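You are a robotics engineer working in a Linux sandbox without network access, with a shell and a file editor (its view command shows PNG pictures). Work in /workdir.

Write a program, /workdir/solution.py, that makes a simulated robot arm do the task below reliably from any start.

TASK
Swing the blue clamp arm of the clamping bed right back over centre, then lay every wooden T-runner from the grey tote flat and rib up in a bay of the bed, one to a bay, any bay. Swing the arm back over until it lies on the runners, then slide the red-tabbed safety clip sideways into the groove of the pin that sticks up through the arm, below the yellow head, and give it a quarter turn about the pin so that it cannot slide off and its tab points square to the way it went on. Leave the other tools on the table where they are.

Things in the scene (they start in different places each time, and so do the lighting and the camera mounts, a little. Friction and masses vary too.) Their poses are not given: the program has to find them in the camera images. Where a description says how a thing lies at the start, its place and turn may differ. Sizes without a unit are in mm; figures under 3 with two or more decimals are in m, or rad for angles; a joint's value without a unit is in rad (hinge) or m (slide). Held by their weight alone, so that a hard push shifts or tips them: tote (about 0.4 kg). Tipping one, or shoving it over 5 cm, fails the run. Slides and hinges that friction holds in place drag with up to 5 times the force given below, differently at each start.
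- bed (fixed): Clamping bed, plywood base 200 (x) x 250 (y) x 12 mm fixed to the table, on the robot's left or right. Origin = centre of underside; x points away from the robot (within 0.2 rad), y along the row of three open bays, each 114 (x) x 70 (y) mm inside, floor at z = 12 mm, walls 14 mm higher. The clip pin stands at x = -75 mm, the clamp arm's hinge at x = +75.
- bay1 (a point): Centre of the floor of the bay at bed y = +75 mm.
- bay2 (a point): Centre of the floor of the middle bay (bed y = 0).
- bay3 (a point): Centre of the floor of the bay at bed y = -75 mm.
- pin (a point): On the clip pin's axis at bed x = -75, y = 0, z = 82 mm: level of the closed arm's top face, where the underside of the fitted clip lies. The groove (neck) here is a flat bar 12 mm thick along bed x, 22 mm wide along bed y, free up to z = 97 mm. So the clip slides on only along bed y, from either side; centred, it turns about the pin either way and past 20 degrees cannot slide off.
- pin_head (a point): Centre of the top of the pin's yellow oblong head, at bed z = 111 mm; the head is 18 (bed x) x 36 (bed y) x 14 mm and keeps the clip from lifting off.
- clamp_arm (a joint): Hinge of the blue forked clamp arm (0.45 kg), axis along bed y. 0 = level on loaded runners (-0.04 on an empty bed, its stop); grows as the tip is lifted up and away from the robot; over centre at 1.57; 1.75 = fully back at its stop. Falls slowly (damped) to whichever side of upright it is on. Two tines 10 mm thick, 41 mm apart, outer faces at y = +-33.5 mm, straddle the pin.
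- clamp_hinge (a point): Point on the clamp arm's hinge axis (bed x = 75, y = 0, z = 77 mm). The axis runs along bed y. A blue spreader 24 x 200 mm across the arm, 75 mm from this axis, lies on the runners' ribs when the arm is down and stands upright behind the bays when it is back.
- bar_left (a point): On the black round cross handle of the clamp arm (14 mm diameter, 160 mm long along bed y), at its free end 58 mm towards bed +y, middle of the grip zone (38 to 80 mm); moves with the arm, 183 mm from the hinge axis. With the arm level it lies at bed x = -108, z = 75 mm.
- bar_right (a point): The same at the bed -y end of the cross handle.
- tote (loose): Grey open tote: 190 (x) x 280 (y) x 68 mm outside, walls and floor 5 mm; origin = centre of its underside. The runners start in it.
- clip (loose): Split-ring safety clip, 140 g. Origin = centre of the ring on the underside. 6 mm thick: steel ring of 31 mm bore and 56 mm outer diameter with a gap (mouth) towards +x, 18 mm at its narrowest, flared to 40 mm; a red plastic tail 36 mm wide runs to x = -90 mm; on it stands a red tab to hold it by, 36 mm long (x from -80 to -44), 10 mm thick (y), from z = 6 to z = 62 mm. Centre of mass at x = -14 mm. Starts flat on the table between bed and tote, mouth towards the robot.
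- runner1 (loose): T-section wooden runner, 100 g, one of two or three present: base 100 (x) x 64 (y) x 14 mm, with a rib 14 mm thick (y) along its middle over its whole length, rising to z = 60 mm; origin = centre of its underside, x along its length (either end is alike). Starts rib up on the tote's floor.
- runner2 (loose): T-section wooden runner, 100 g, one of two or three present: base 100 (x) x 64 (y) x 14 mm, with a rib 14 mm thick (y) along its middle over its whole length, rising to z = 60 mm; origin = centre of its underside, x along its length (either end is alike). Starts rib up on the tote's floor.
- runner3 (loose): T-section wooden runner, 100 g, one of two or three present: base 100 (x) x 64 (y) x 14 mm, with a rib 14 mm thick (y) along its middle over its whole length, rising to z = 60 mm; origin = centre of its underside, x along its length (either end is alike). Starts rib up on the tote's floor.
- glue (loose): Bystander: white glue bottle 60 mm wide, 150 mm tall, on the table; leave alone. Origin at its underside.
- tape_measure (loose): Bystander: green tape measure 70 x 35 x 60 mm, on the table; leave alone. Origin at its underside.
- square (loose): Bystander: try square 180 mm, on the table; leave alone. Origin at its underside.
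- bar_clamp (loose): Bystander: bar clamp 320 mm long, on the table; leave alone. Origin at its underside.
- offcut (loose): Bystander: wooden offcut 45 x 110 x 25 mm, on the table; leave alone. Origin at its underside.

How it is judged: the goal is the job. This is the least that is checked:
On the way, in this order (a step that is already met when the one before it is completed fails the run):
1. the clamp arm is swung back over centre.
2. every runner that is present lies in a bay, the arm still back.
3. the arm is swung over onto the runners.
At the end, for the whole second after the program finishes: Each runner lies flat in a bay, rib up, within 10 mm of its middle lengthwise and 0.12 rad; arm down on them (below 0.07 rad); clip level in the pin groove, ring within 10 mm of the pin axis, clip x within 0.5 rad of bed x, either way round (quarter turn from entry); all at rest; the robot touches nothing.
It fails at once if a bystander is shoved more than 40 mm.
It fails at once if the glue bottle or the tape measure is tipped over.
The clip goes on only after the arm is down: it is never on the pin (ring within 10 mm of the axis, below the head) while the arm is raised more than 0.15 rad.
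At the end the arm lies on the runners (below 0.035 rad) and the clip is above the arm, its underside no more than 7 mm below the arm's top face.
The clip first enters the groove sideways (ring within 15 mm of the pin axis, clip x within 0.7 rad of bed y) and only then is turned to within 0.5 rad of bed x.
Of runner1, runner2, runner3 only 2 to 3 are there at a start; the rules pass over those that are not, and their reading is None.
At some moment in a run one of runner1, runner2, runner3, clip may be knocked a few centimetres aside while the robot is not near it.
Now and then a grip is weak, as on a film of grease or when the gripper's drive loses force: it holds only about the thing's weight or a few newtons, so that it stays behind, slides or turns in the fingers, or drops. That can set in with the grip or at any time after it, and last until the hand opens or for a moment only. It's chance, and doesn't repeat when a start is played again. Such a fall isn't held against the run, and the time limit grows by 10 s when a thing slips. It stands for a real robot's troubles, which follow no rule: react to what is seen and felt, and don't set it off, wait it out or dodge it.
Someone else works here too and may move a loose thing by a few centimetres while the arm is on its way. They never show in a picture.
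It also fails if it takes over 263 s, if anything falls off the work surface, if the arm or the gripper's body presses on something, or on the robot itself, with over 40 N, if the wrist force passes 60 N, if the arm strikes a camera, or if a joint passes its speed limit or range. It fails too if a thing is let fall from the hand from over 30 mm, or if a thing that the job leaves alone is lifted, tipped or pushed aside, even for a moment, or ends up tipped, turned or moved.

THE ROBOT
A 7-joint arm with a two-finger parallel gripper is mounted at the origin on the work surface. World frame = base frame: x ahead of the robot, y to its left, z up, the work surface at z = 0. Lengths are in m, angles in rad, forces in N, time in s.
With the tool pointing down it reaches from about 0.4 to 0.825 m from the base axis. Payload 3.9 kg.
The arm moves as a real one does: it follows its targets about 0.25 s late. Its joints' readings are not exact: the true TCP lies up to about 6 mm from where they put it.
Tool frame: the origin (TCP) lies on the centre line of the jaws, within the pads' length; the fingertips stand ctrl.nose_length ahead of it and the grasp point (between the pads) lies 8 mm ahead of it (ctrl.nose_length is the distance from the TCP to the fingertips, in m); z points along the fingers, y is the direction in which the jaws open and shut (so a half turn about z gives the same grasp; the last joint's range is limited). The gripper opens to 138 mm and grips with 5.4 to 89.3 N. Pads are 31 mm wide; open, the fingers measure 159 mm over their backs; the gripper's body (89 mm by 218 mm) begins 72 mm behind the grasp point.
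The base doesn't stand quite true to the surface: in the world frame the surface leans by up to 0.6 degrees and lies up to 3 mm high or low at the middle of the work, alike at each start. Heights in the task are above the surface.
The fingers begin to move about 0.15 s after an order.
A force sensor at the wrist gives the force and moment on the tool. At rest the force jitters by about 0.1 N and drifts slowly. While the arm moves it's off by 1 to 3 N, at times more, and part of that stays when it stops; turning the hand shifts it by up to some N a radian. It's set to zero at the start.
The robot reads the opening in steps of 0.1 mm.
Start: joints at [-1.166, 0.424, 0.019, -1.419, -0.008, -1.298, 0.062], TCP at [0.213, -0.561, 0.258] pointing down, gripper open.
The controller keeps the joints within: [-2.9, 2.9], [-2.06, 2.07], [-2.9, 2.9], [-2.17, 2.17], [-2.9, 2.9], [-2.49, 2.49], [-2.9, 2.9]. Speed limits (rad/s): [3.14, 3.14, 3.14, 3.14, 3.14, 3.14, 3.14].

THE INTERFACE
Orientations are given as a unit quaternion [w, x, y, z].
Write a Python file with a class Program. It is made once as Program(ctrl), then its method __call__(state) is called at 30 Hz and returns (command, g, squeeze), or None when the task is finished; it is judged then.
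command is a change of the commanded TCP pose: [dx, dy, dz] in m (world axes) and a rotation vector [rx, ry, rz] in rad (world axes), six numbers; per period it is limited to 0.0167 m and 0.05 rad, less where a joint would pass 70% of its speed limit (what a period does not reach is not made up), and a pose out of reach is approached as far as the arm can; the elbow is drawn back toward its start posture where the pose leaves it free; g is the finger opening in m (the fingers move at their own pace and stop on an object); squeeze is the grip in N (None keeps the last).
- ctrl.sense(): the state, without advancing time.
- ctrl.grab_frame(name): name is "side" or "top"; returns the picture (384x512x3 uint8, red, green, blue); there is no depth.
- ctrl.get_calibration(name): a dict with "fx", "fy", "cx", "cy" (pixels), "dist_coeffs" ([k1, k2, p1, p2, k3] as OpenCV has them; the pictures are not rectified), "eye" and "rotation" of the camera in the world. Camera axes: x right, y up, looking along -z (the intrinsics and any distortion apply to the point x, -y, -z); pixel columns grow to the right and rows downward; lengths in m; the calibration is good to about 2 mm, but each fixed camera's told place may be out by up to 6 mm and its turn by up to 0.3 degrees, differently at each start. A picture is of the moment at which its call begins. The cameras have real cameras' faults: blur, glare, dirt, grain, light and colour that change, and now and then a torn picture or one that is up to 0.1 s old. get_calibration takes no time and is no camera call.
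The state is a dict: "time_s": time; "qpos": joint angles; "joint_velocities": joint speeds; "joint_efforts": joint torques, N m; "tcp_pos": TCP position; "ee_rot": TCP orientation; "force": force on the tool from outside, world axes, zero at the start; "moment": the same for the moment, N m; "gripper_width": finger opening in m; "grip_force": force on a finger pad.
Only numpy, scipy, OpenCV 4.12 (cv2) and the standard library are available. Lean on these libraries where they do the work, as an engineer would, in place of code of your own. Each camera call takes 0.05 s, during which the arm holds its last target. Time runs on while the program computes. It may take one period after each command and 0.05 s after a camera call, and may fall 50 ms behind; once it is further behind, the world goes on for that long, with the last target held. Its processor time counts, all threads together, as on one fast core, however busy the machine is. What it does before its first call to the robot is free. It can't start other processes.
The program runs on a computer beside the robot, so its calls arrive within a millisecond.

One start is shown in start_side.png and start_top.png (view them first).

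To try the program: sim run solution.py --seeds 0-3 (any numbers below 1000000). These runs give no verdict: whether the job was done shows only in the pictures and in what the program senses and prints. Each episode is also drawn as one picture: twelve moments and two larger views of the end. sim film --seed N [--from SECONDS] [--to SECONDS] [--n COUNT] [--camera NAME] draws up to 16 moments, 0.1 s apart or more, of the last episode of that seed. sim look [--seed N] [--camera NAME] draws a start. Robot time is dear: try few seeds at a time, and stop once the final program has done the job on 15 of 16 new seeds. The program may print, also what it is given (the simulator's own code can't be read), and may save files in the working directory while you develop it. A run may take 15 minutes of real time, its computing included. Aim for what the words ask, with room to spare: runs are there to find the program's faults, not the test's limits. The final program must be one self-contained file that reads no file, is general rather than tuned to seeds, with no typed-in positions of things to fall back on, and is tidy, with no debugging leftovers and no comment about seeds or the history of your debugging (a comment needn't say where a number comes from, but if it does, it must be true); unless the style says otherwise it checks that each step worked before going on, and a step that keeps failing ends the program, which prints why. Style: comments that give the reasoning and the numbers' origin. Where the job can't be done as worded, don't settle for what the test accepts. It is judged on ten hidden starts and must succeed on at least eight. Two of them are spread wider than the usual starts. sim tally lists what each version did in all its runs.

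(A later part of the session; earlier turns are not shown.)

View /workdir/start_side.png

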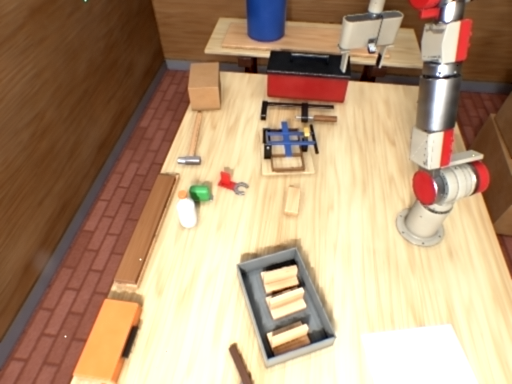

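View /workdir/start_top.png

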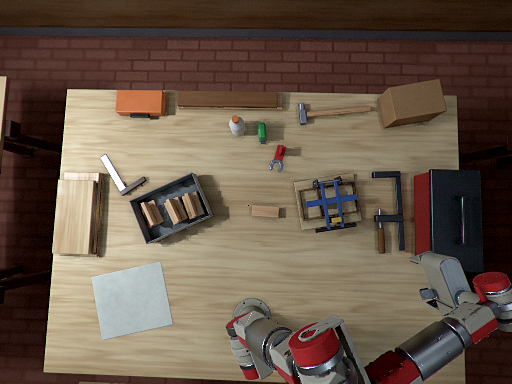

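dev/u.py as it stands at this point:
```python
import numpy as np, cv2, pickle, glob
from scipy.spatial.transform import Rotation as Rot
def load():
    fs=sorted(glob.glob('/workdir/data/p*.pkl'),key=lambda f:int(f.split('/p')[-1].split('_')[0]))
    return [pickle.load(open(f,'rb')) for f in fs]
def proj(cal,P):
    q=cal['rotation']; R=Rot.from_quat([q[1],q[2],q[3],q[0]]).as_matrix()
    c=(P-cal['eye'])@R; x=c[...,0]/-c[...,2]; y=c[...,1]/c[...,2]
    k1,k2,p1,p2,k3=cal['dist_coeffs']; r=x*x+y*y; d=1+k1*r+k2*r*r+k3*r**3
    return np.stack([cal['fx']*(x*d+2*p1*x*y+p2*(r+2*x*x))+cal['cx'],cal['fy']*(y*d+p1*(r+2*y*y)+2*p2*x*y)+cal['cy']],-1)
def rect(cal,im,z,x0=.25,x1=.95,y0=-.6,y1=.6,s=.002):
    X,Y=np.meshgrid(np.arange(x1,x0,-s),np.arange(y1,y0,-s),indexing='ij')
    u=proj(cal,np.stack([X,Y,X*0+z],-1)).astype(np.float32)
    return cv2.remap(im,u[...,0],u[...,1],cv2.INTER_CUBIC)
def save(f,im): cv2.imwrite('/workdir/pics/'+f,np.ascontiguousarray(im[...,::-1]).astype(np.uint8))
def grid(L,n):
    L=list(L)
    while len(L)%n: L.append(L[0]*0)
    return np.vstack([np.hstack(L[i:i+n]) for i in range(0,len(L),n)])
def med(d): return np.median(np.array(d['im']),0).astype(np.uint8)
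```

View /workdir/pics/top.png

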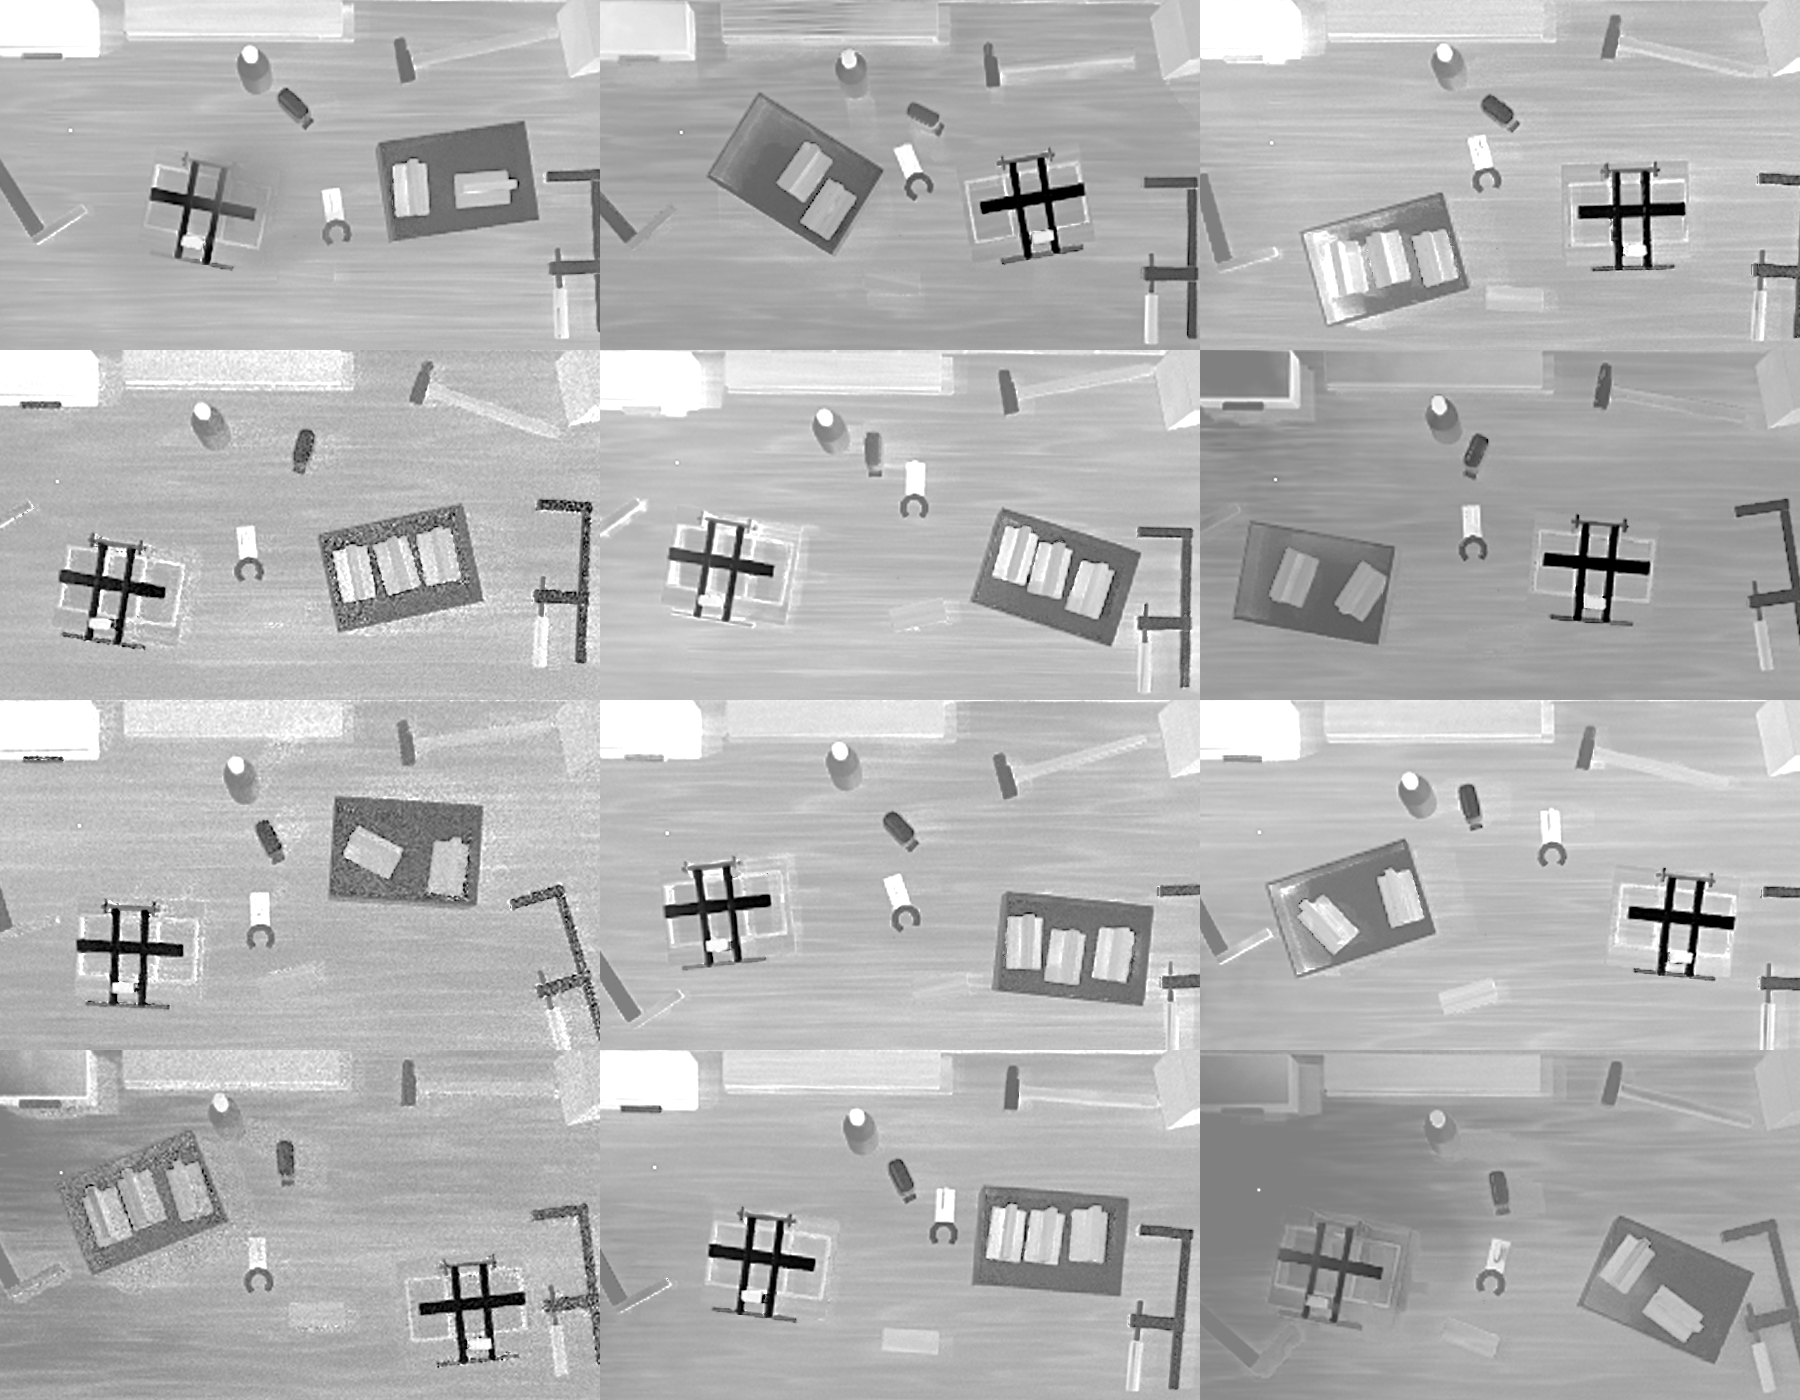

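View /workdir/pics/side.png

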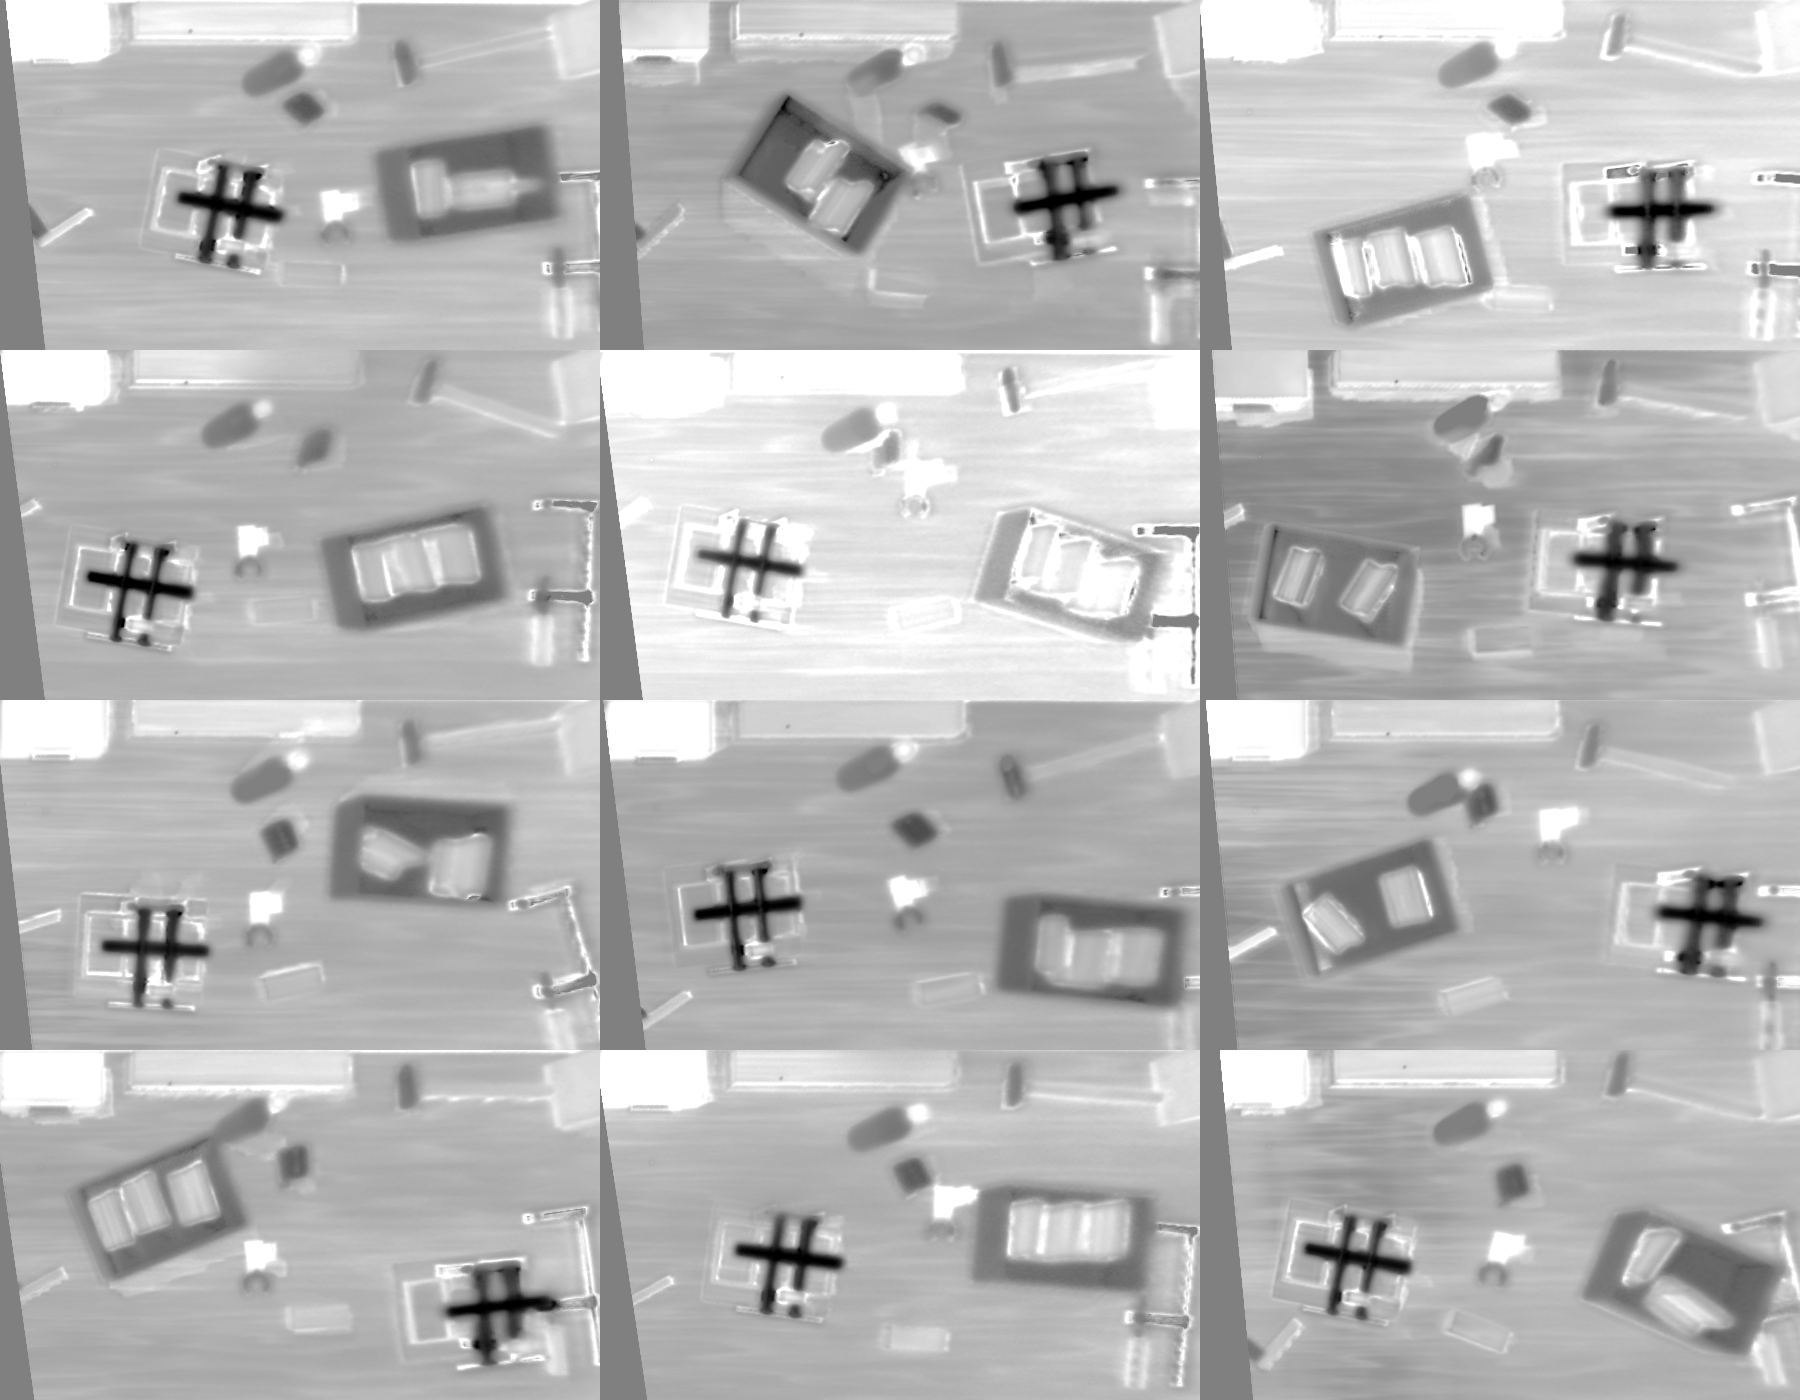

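```bash
cd /workdir/dev; cat > vis.py <<'E'
import itertools

import cv2
import numpy as np
from scipy.optimize import least_squares
from scipy.spatial.transform import Rotation

cv2.setNumThreads(1)
MM = 1e-3
UP = np.array([0.0, 0.0, 1.0])

# ---------------------------------------------------------------- geometry
# Sizes are those of the task description unless a comment says otherwise.
HINGE = np.array([75, 0, 77]) * MM
ARM_BACK, ARM_EMPTY = 1.75, -0.04
BAY_Y = (75 * MM, 0.0, -75 * MM)
BAY_FLOOR, TOTE_FLOOR = 12 * MM, 5 * MM


def wrap(angle, period=2 * np.pi):
    return (angle + period / 2) % period - period / 2


def rot_z(yaw):
    c, s = np.cos(yaw), np.sin(yaw)
    return np.array([[c, -s, 0], [s, c, 0], [0, 0, 1]])


def to_world(pose, points):
    """Points of a thing with pose (x, y, z, yaw), in the world."""
    return np.asarray(points) @ rot_z(pose[3]).T + pose[:3]


def to_local(pose, points):
    return (np.asarray(points) - pose[:3]) @ rot_z(pose[3])


def swung(points, angle):
    """Points of the level clamp arm (bed frame) once it is raised by angle."""
    c, s = np.cos(angle), np.sin(angle)
    return (points - HINGE) @ np.array([[c, 0, -s], [0, 1, 0], [s, 0, c]]) + HINGE


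def box(xs, ys, zs):
    """Corners, in m, of a box given by its limits in mm."""
    return np.array(list(itertools.product(xs, ys, zs)), float) * MM


# A model is a list of (colour class, corners of a convex solid), drawn in
# order; class 0 is the background.
def bed_model(pose, angle):
    # The 5 mm bay walls follow from the bay pitch; the hinge brackets and the
    # pin's post were read off the pictures.
    wall, dark, blue, yellow = 1, 2, 3, 4
    parts = [(wall, box((x - 2.5, x + 2.5), (-115, 115), (12, 26))) for x in (-59.5, 59.5)]
    parts += [(wall, box((-62, 62), (y - 2.5, y + 2.5), (12, 26))) for y in (-112.5, -37.5, 37.5, 112.5)]
    parts += [(dark, box((63, 89), (y - 3, y + 3), (12, 89))) for y in (-45, 45)]
    parts.append((dark, box((-84, -66), (-14, 14), (12, 90))))
    arm = [(dark, box((-114, -102), (-80, 80), (69, 81))), (blue, box((-12, 12), (-100, 100), (72, 80)))]
    arm += [(blue, box((-104, 72), (y - 6.5, y + 6.5), (72, 82))) for y in (-27, 27)]
    parts += [(c, swung(p, angle)) for c, p in arm]
    parts.append((yellow, box((-84, -66), (-18, 18), (97, 111))))
    return [(c, to_world(pose, p)) for c, p in parts]


def tote_model(pose):
    return [(1, to_world(pose, box((-95, 95), (-140, 140), (0, 68))))]


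def runner_model(pose, first=2):
    """Base, the rib's flanks and the rib's top get a class each: the light shades them differently."""
    parts = [box((-50, 50), (-32, 32), (0, 14)), box((-50, 50), (-7, 7), (14, 60)), box((-50, 50), (-7, 7), (60,))]
    return [(first + i, to_world(pose, p)) for i, p in enumerate(parts)]


def clip_model(pose):
    red, steel = 1, 2
    parts = [(red, box((-90, -26), (-18, 18), (0, 6)))]
    turns = np.linspace(0.6, 2 * np.pi - 0.6, 11)
    for span in zip(turns, turns[1:]):
        arc = [(r * np.cos(a), r * np.sin(a), z) for r in (15.5, 28) for a in span for z in (0, 6)]
        parts.append((steel, np.array(arc) * MM))
    parts.append((red, box((-80, -44), (-5, 5), (6, 62))))
    return [(c, to_world(pose, p)) for c, p in parts]


# ---------------------------------------------------------------- vision
class Camera:
    def __init__(self, calibration):
        c = calibration
        self.eye = np.array(c["eye"], float)
        self.axes = Rotation.from_quat(c["rotation"], scalar_first=True).as_matrix() * [1, -1, -1]
        self.focal, self.centre = np.array([c["fx"], c["fy"]]), np.array([c["cx"], c["cy"]])
        self.distortion = c["dist_coeffs"]

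    def project(self, points):
        """As cv2.projectPoints, without its Jacobian, which costs too much on whole grids."""
        q = (points - self.eye) @ self.axes
        x, y = q[..., 0] / q[..., 2], q[..., 1] / q[..., 2]
        k1, k2, p1, p2, k3 = self.distortion
        r2 = x * x + y * y
        radial = 1 + r2 * (k1 + r2 * (k2 + r2 * k3))
        u = x * radial + 2 * p1 * x * y + p2 * (r2 + 2 * x * x)
        v = y * radial + 2 * p2 * x * y + p1 * (r2 + 2 * y * y)
        return np.stack([u, v], -1) * self.focal + self.centre


class View:
    """One picture, and the colour features that are searched and fitted."""
    SUPERSAMPLE = 4

    def __init__(self, camera, picture, blur):
        self.camera, self.blur = camera, blur
        self.rgb = picture.astype(np.float32)
        r, g, b = cv2.split(self.rgb)
        # Dividing by brightness removes shadows; the added level keeps the grain
        # and the tint of the darkest places from passing for colour.
        total = r + g + b + 120
        self.warmth, self.redness = (r - b) / total, (r - g) / total
        self.light = np.log(total)
        self.features = cv2.merge([self.warmth, self.redness, 0.12 * self.light])

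    def plan(self, feature, xs, ys, z):
        """The feature on the level plane at height z; rows follow ys, columns xs."""
        x, y = np.meshgrid(xs, ys)
        pixels = self.camera.project(np.stack([x, y, np.full_like(x, z)], -1)).astype(np.float32)
        return cv2.remap(feature, pixels, None, cv2.INTER_LINEAR, borderMode=cv2.BORDER_REPLICATE)

    def window(self, model, margin):
        pixels = self.camera.project(np.vstack([p for _, p in model]))
        size = np.array(self.rgb.shape[1::-1])
        low = np.clip(pixels.min(0) - margin, 0, size - 2).astype(int)
        return low, np.clip(pixels.max(0) + margin + 1, low + 2, size).astype(int)

    def coverage(self, model, window, classes):
        """Each class's share of each pixel of the window, blurred as by the lens."""
        (low, high), k = window, self.SUPERSAMPLE
        labels = np.zeros((high - low)[::-1] * k, np.uint8)
        pixels = (self.camera.project(np.vstack([p for _, p in model])) - low + 0.5) * k - 0.5
        outlines = np.split(np.rint(pixels * 16).astype(np.int32), np.cumsum([len(p) for _, p in model]))
        for (label, _), outline in zip(model, outlines):
            cv2.fillConvexPoly(labels, cv2.convexHull(outline), int(label), shift=4)
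        shares = [cv2.resize(cv2.compare(labels, c, cv2.CMP_EQ), tuple(high - low), interpolation=cv2.INTER_AREA)
                  for c in range(classes)]
        return np.stack([cv2.GaussianBlur(s / np.float32(255), (0, 0), self.blur).ravel() for s in shares], 1)

    def misfit(self, model, window):
        """What is left of the features once every class has its best colour, and those colours."""
        (u0, v0), (u1, v1) = window
        seen = self.features[v0:v1, u0:u1].reshape(-1, 3)
        shares = self.coverage(model, window, max(c for c, _ in model) + 1)
        colours = np.linalg.solve(shares.T @ shares + 1e-3 * np.eye(shares.shape[1]), shares.T @ seen)
        return (seen - shares @ colours).ravel(), colours


def fit(view, make_model, pose, around=None, margin=5):
    """Refine x, y and yaw of a pose until the drawn model matches the picture."""
    window = view.window(around or make_model(pose), margin)
    units = np.array([[MM, 0, 0, 0], [0, MM, 0, 0], [0, 0, 0, 0.015]])

    def residual(step):
        return view.misfit(make_model(pose + step @ units), window)[0]

    def jacobian(step):
        # Wide central differences: the drawing changes in quarter-pixel steps.
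        return np.stack([(residual(step + d) - residual(step - d)) / 2 for d in np.eye(3)], 1)

    result = least_squares(residual, np.zeros(3), jacobian, x_scale=4.0, loss="soft_l1", f_scale=0.05,
                           max_nfev=10, ftol=1e-4, xtol=1e-2)
    return pose + result.x @ units


def stencil(rectangles, yaw, cell, radius):
    """A kernel that sums weight * (mean over the rectangle) for (x limits, y limits, weight) in mm."""
    n = int(radius / cell)
    x, y = np.meshgrid(*[np.arange(-n, n + 1) * cell / MM] * 2)
    u, v = x * np.cos(yaw) + y * np.sin(yaw), y * np.cos(yaw) - x * np.sin(yaw)
    kernel = np.zeros(x.shape, np.float32)
    for (u0, u1), (v0, v1), weight in rectangles:
        depth = np.minimum(np.minimum(u - u0, u1 - u), np.minimum(v - v0, v1 - v))
        inside = np.clip(depth / (cell / MM) + 0.5, 0, 1)
        kernel += weight * inside / inside.sum()
    return kernel


def scores(plan, rectangles, yaws, cell):
    radius = max(np.hypot(np.abs(u).max(), np.abs(v).max()) for u, v, _ in rectangles) * MM + cell
    return np.array([cv2.filter2D(plan, -1, stencil(rectangles, yaw, cell, radius)) for yaw in yaws])


def best_pose(score, xs, ys, z, yaws):
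    k, j, i = np.unravel_index(np.argmax(score), score.shape)
    return np.array([xs[i], ys[j], z, yaws[k]])


def workspace(cell):
    """Grid over the part of the table in front of the robot that the hand can reach."""
    return np.arange(0.2, 0.88, cell), np.arange(-0.62, 0.62, cell)


def find_bed(view):
    """The blue spreader and tines form a cross that nothing else on the table resembles."""
    cell, yaws = 4 * MM, np.arange(-0.48, 0.49, 0.06)
    xs, ys = workspace(cell)
    cross = [((-12, 12), (-100, 100), 2), ((-100, 70), (20, 34), 1), ((-100, 70), (-34, -20), 1)]
    cross += [(u, v, -1) for u in ((-50, -18), (18, 50)) for v in ((-100, -40), (40, 100))]
    pose = best_pose(scores(-view.plan(view.warmth, xs, ys, 0.08), cross, yaws, cell), xs, ys, 0.0, yaws)
    return fit(view, lambda p: bed_model(p, ARM_EMPTY), pose)


def woodiness(view):
    """Wood is both warmer and brighter than the tote; glare spoils the one cue and shadow the other."""
    return view.warmth + 0.15 * view.light


def find_tote(view, bed):
    cell, yaws = 6 * MM, np.arange(0, np.pi, np.pi / 36)
    xs, ys = workspace(cell)
    sides = [((-95, 95), (s * 140 - 10 + d, s * 140 + 10 + d), np.sign(s * d)) for s in (-1, 1) for d in (-12, 12)]
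    sides += [((s * 95 - 10 + d, s * 95 + 10 + d), (-140, 140), np.sign(s * d)) for s in (-1, 1) for d in (-12, 12)]
    score = scores(view.plan(woodiness(view), xs, ys, 0.06), sides, yaws, cell)
    score[:, np.hypot(*np.meshgrid(xs - bed[0], ys - bed[1])) < 0.2] = -np.inf
    return fit(view, tote_model, best_pose(score, xs, ys, 0.0, yaws))


def find_runners(view, tote):
    """The runners in the tote, as (pose, contrast), the clearest first."""
    cell, yaws = 3 * MM, np.arange(0, np.pi, np.pi / 30)
    xs, ys = (np.arange(c - 0.19, c + 0.19, cell) for c in tote[:2])
    height = TOTE_FLOOR + 20 * MM
    grid = np.stack([*np.meshgrid(xs, ys), np.full((len(ys), len(xs)), height)], -1)
    # Only what is seen through the tote's opening can be a runner.
    eye = view.camera.eye
    at_rim = to_local(tote, eye + (grid - eye) * (eye[2] - 68 * MM) / (eye[2] - height))
    opening = (np.abs(at_rim[..., :2]) < np.array([89, 134]) * MM).all(-1)
    plan = view.plan(woodiness(view), xs, ys, height)
    grey = np.percentile(plan[opening], 25)
    wood = np.median(plan[~opening])
    plan = np.where(opening, np.clip((plan - grey) / (wood - grey), 0, 0.7) / 0.7, 0).astype(np.float32)
    body = [((-50, 50), (-32, 32), 1)]
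    border = [((-50, 50), v, -0.15) for v in ((-40, -33), (33, 40))] + [(u, (-32, 32), -0.15) for u in ((-60, -53), (53, 60))]
    found = []
    while len(found) < 3:
        score = scores(plan, body + border, yaws, cell)
        print(round(score.max(),2),end=' ')
        if score.max() < 0.4:
            break
        pose = best_pose(score, xs, ys, TOTE_FLOOR, yaws)
        found.append(pose)
        plan[(np.abs(to_local(pose, grid)[..., :2]) < np.array([52, 33]) * MM).all(-1)] = 0
    for i, pose in enumerate(found):
        others = tote_model(tote) + [part for p in found if p is not pose for part in runner_model(p, 5)]
        found[i] = fit(view, lambda p: others + runner_model(p), pose, runner_model(pose), 4)
    return found


def find_clip(view):
    """A red strip with a steel ring, the coldest colour near it, at one end."""
    cell, yaws = 4 * MM, np.arange(-np.pi, np.pi, np.pi / 16)
    xs, ys = workspace(cell)
    tail = [((-88, -30), (-16, 16), 1), ((-88, -30), (-42, -26), -0.5), ((-88, -30), (26, 42), -0.5)]
    ring = [((-20, 20), (15, 27), -0.4), ((-20, 20), (-27, -15), -0.4), ((-20, 20), (34, 46), 0.2), ((-20, 20), (-46, -34), 0.2),((-115, -100), (-16, 16), 0.2)]
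    red = scores(view.plan(view.redness, xs, ys, 0.01), tail, yaws, cell)
    steel = scores(view.plan(view.warmth, xs, ys, 0.006), ring, yaws, cell)
    score = np.minimum(red, 3 * steel) + 0.3 * (red + steel)
    print(round(score.max(),2),end=' ')
    return fit(view, clip_model, best_pose(score, xs, ys, 0.0, yaws))
E
cat > tv.py <<'E'
from u import *
import sys,time
from vis import *
def draw(view,models,k=4,roi=(80,130,440,270)):
    im=cv2.resize(view.rgb.astype(np.uint8),None,fx=k,fy=k,interpolation=cv2.INTER_CUBIC)
    for m in models:
        for c,p in m:
            o=((view.camera.project(p)+.5)*k-.5).round().astype(np.int32)
            cv2.polylines(im,[cv2.convexHull(o)],True,(0,255,0),1)
    return im[roi[1]*k:roi[3]*k,roi[0]*k:roi[2]*k]
if __name__=='__main__':
  L=[]
  for d in load():
    v=View(Camera(d['top']['cal']),np.median(d['top']['im'][:3],0),.6)
    t=[time.process_time()]
    bed=find_bed(v); t.append(time.process_time()); tote=find_tote(v,bed); t.append(time.process_time()); rs=find_runners(v,tote); t.append(time.process_time()); print('|',end='');clip=find_clip(v); t.append(time.process_time())
    v2=View(Camera(d['top']['cal']),np.median(d['top']['im'][3:],0),.6)
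    print(bed.round(3),(find_bed(v2)-bed).round(4),clip.round(3),np.diff(t).round(2))
    L.append(draw(v,[bed_model(bed,-.04),tote_model(tote),clip_model(clip)]+[runner_model(r) for r in rs],3,(110,130,420,260)))
  save('z.png',grid(L,2))
E
OMP_NUM_THREADS=1 python3 tv.py
```

View /workdir/pics/z.png

```text
0.9 0.88 0.16 |0.2 [ 0.534  0.181  0.    -0.195] [ 0.0001  0.0001  0.     -0.0032] [ 0.484 -0.073  0.    -3.001] [0.38 0.35 0.59 1.29]
0.92 0.91 0.19 |0.3 [ 0.544 -0.249  0.     0.179] [-0.      0.      0.      0.0006] [ 0.576 -0.038  0.    -2.74 ] [0.41 0.39 0.57 1.14]
0.77 0.77 0.81 |0.27 [ 0.523 -0.25   0.     0.029] [ 0.     -0.      0.     -0.0005] [ 0.588  0.026  0.    -2.896] [0.31 0.32 0.64 0.78]
0.92 0.91 0.9 |0.25 [ 0.477  0.351  0.    -0.164] [-0.0001 -0.      0.     -0.0007] [ 0.508  0.101  0.    -3.048] [0.29 0.32 0.69 0.79]
0.9 0.89 0.89 |0.25 [ 0.52   0.334  0.    -0.173] [-0. -0.  0. -0.] [ 0.634 -0.028  0.    -3.18 ] [0.26 0.29 0.67 0.86]
0.8 0.77 0.21 |0.26 [ 0.516 -0.184  0.    -0.092] [-0.     -0.      0.      0.0004] [ 0.549  0.054  0.    -3.093] [0.38 0.31 0.58 0.81]
0.92 0.86 0.17 |0.25 [ 0.452  0.318  0.    -0.048] [0.     0.0001 0.     0.0008] [ 0.474  0.079  0.    -3.108] [0.35 0.32 0.56 0.83]
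0.93 0.91 0.89 |0.28 [0.531 0.343 0.    0.115] [0.0001 0.     0.     0.0006] [ 0.512 -0.011  0.    -2.815] [0.33 0.33 0.55 0.91]
0.85 0.82 0.17 |0.27 [ 0.508 -0.343  0.    -0.11 ] [-0.0001 -0.0001  0.      0.0001] [ 0.638 -0.104  0.    -3.078] [0.31 0.3  0.65 1.  ]
0.82 0.82 0.81 |0.24 [ 0.441 -0.326  0.     0.106] [ 0.0002 -0.0001  0.      0.0004] [ 0.486  0.083  0.    -3.089] [0.32 0.39 0.85 1.53]
0.9 0.87 0.86 |0.28 [ 0.527  0.258  0.    -0.143] [ 0.     -0.0001  0.      0.0008] [ 0.581 -0.087  0.    -3.184] [0.3  0.25 0.56 0.84]
0.87 0.84 0.31 |0.2 [ 0.517  0.319  0.    -0.188] [0.0001 0.0002 0.     0.0008] [0.483 0.019 0.    2.907] [0.36 0.31 0.52 0.73]
```

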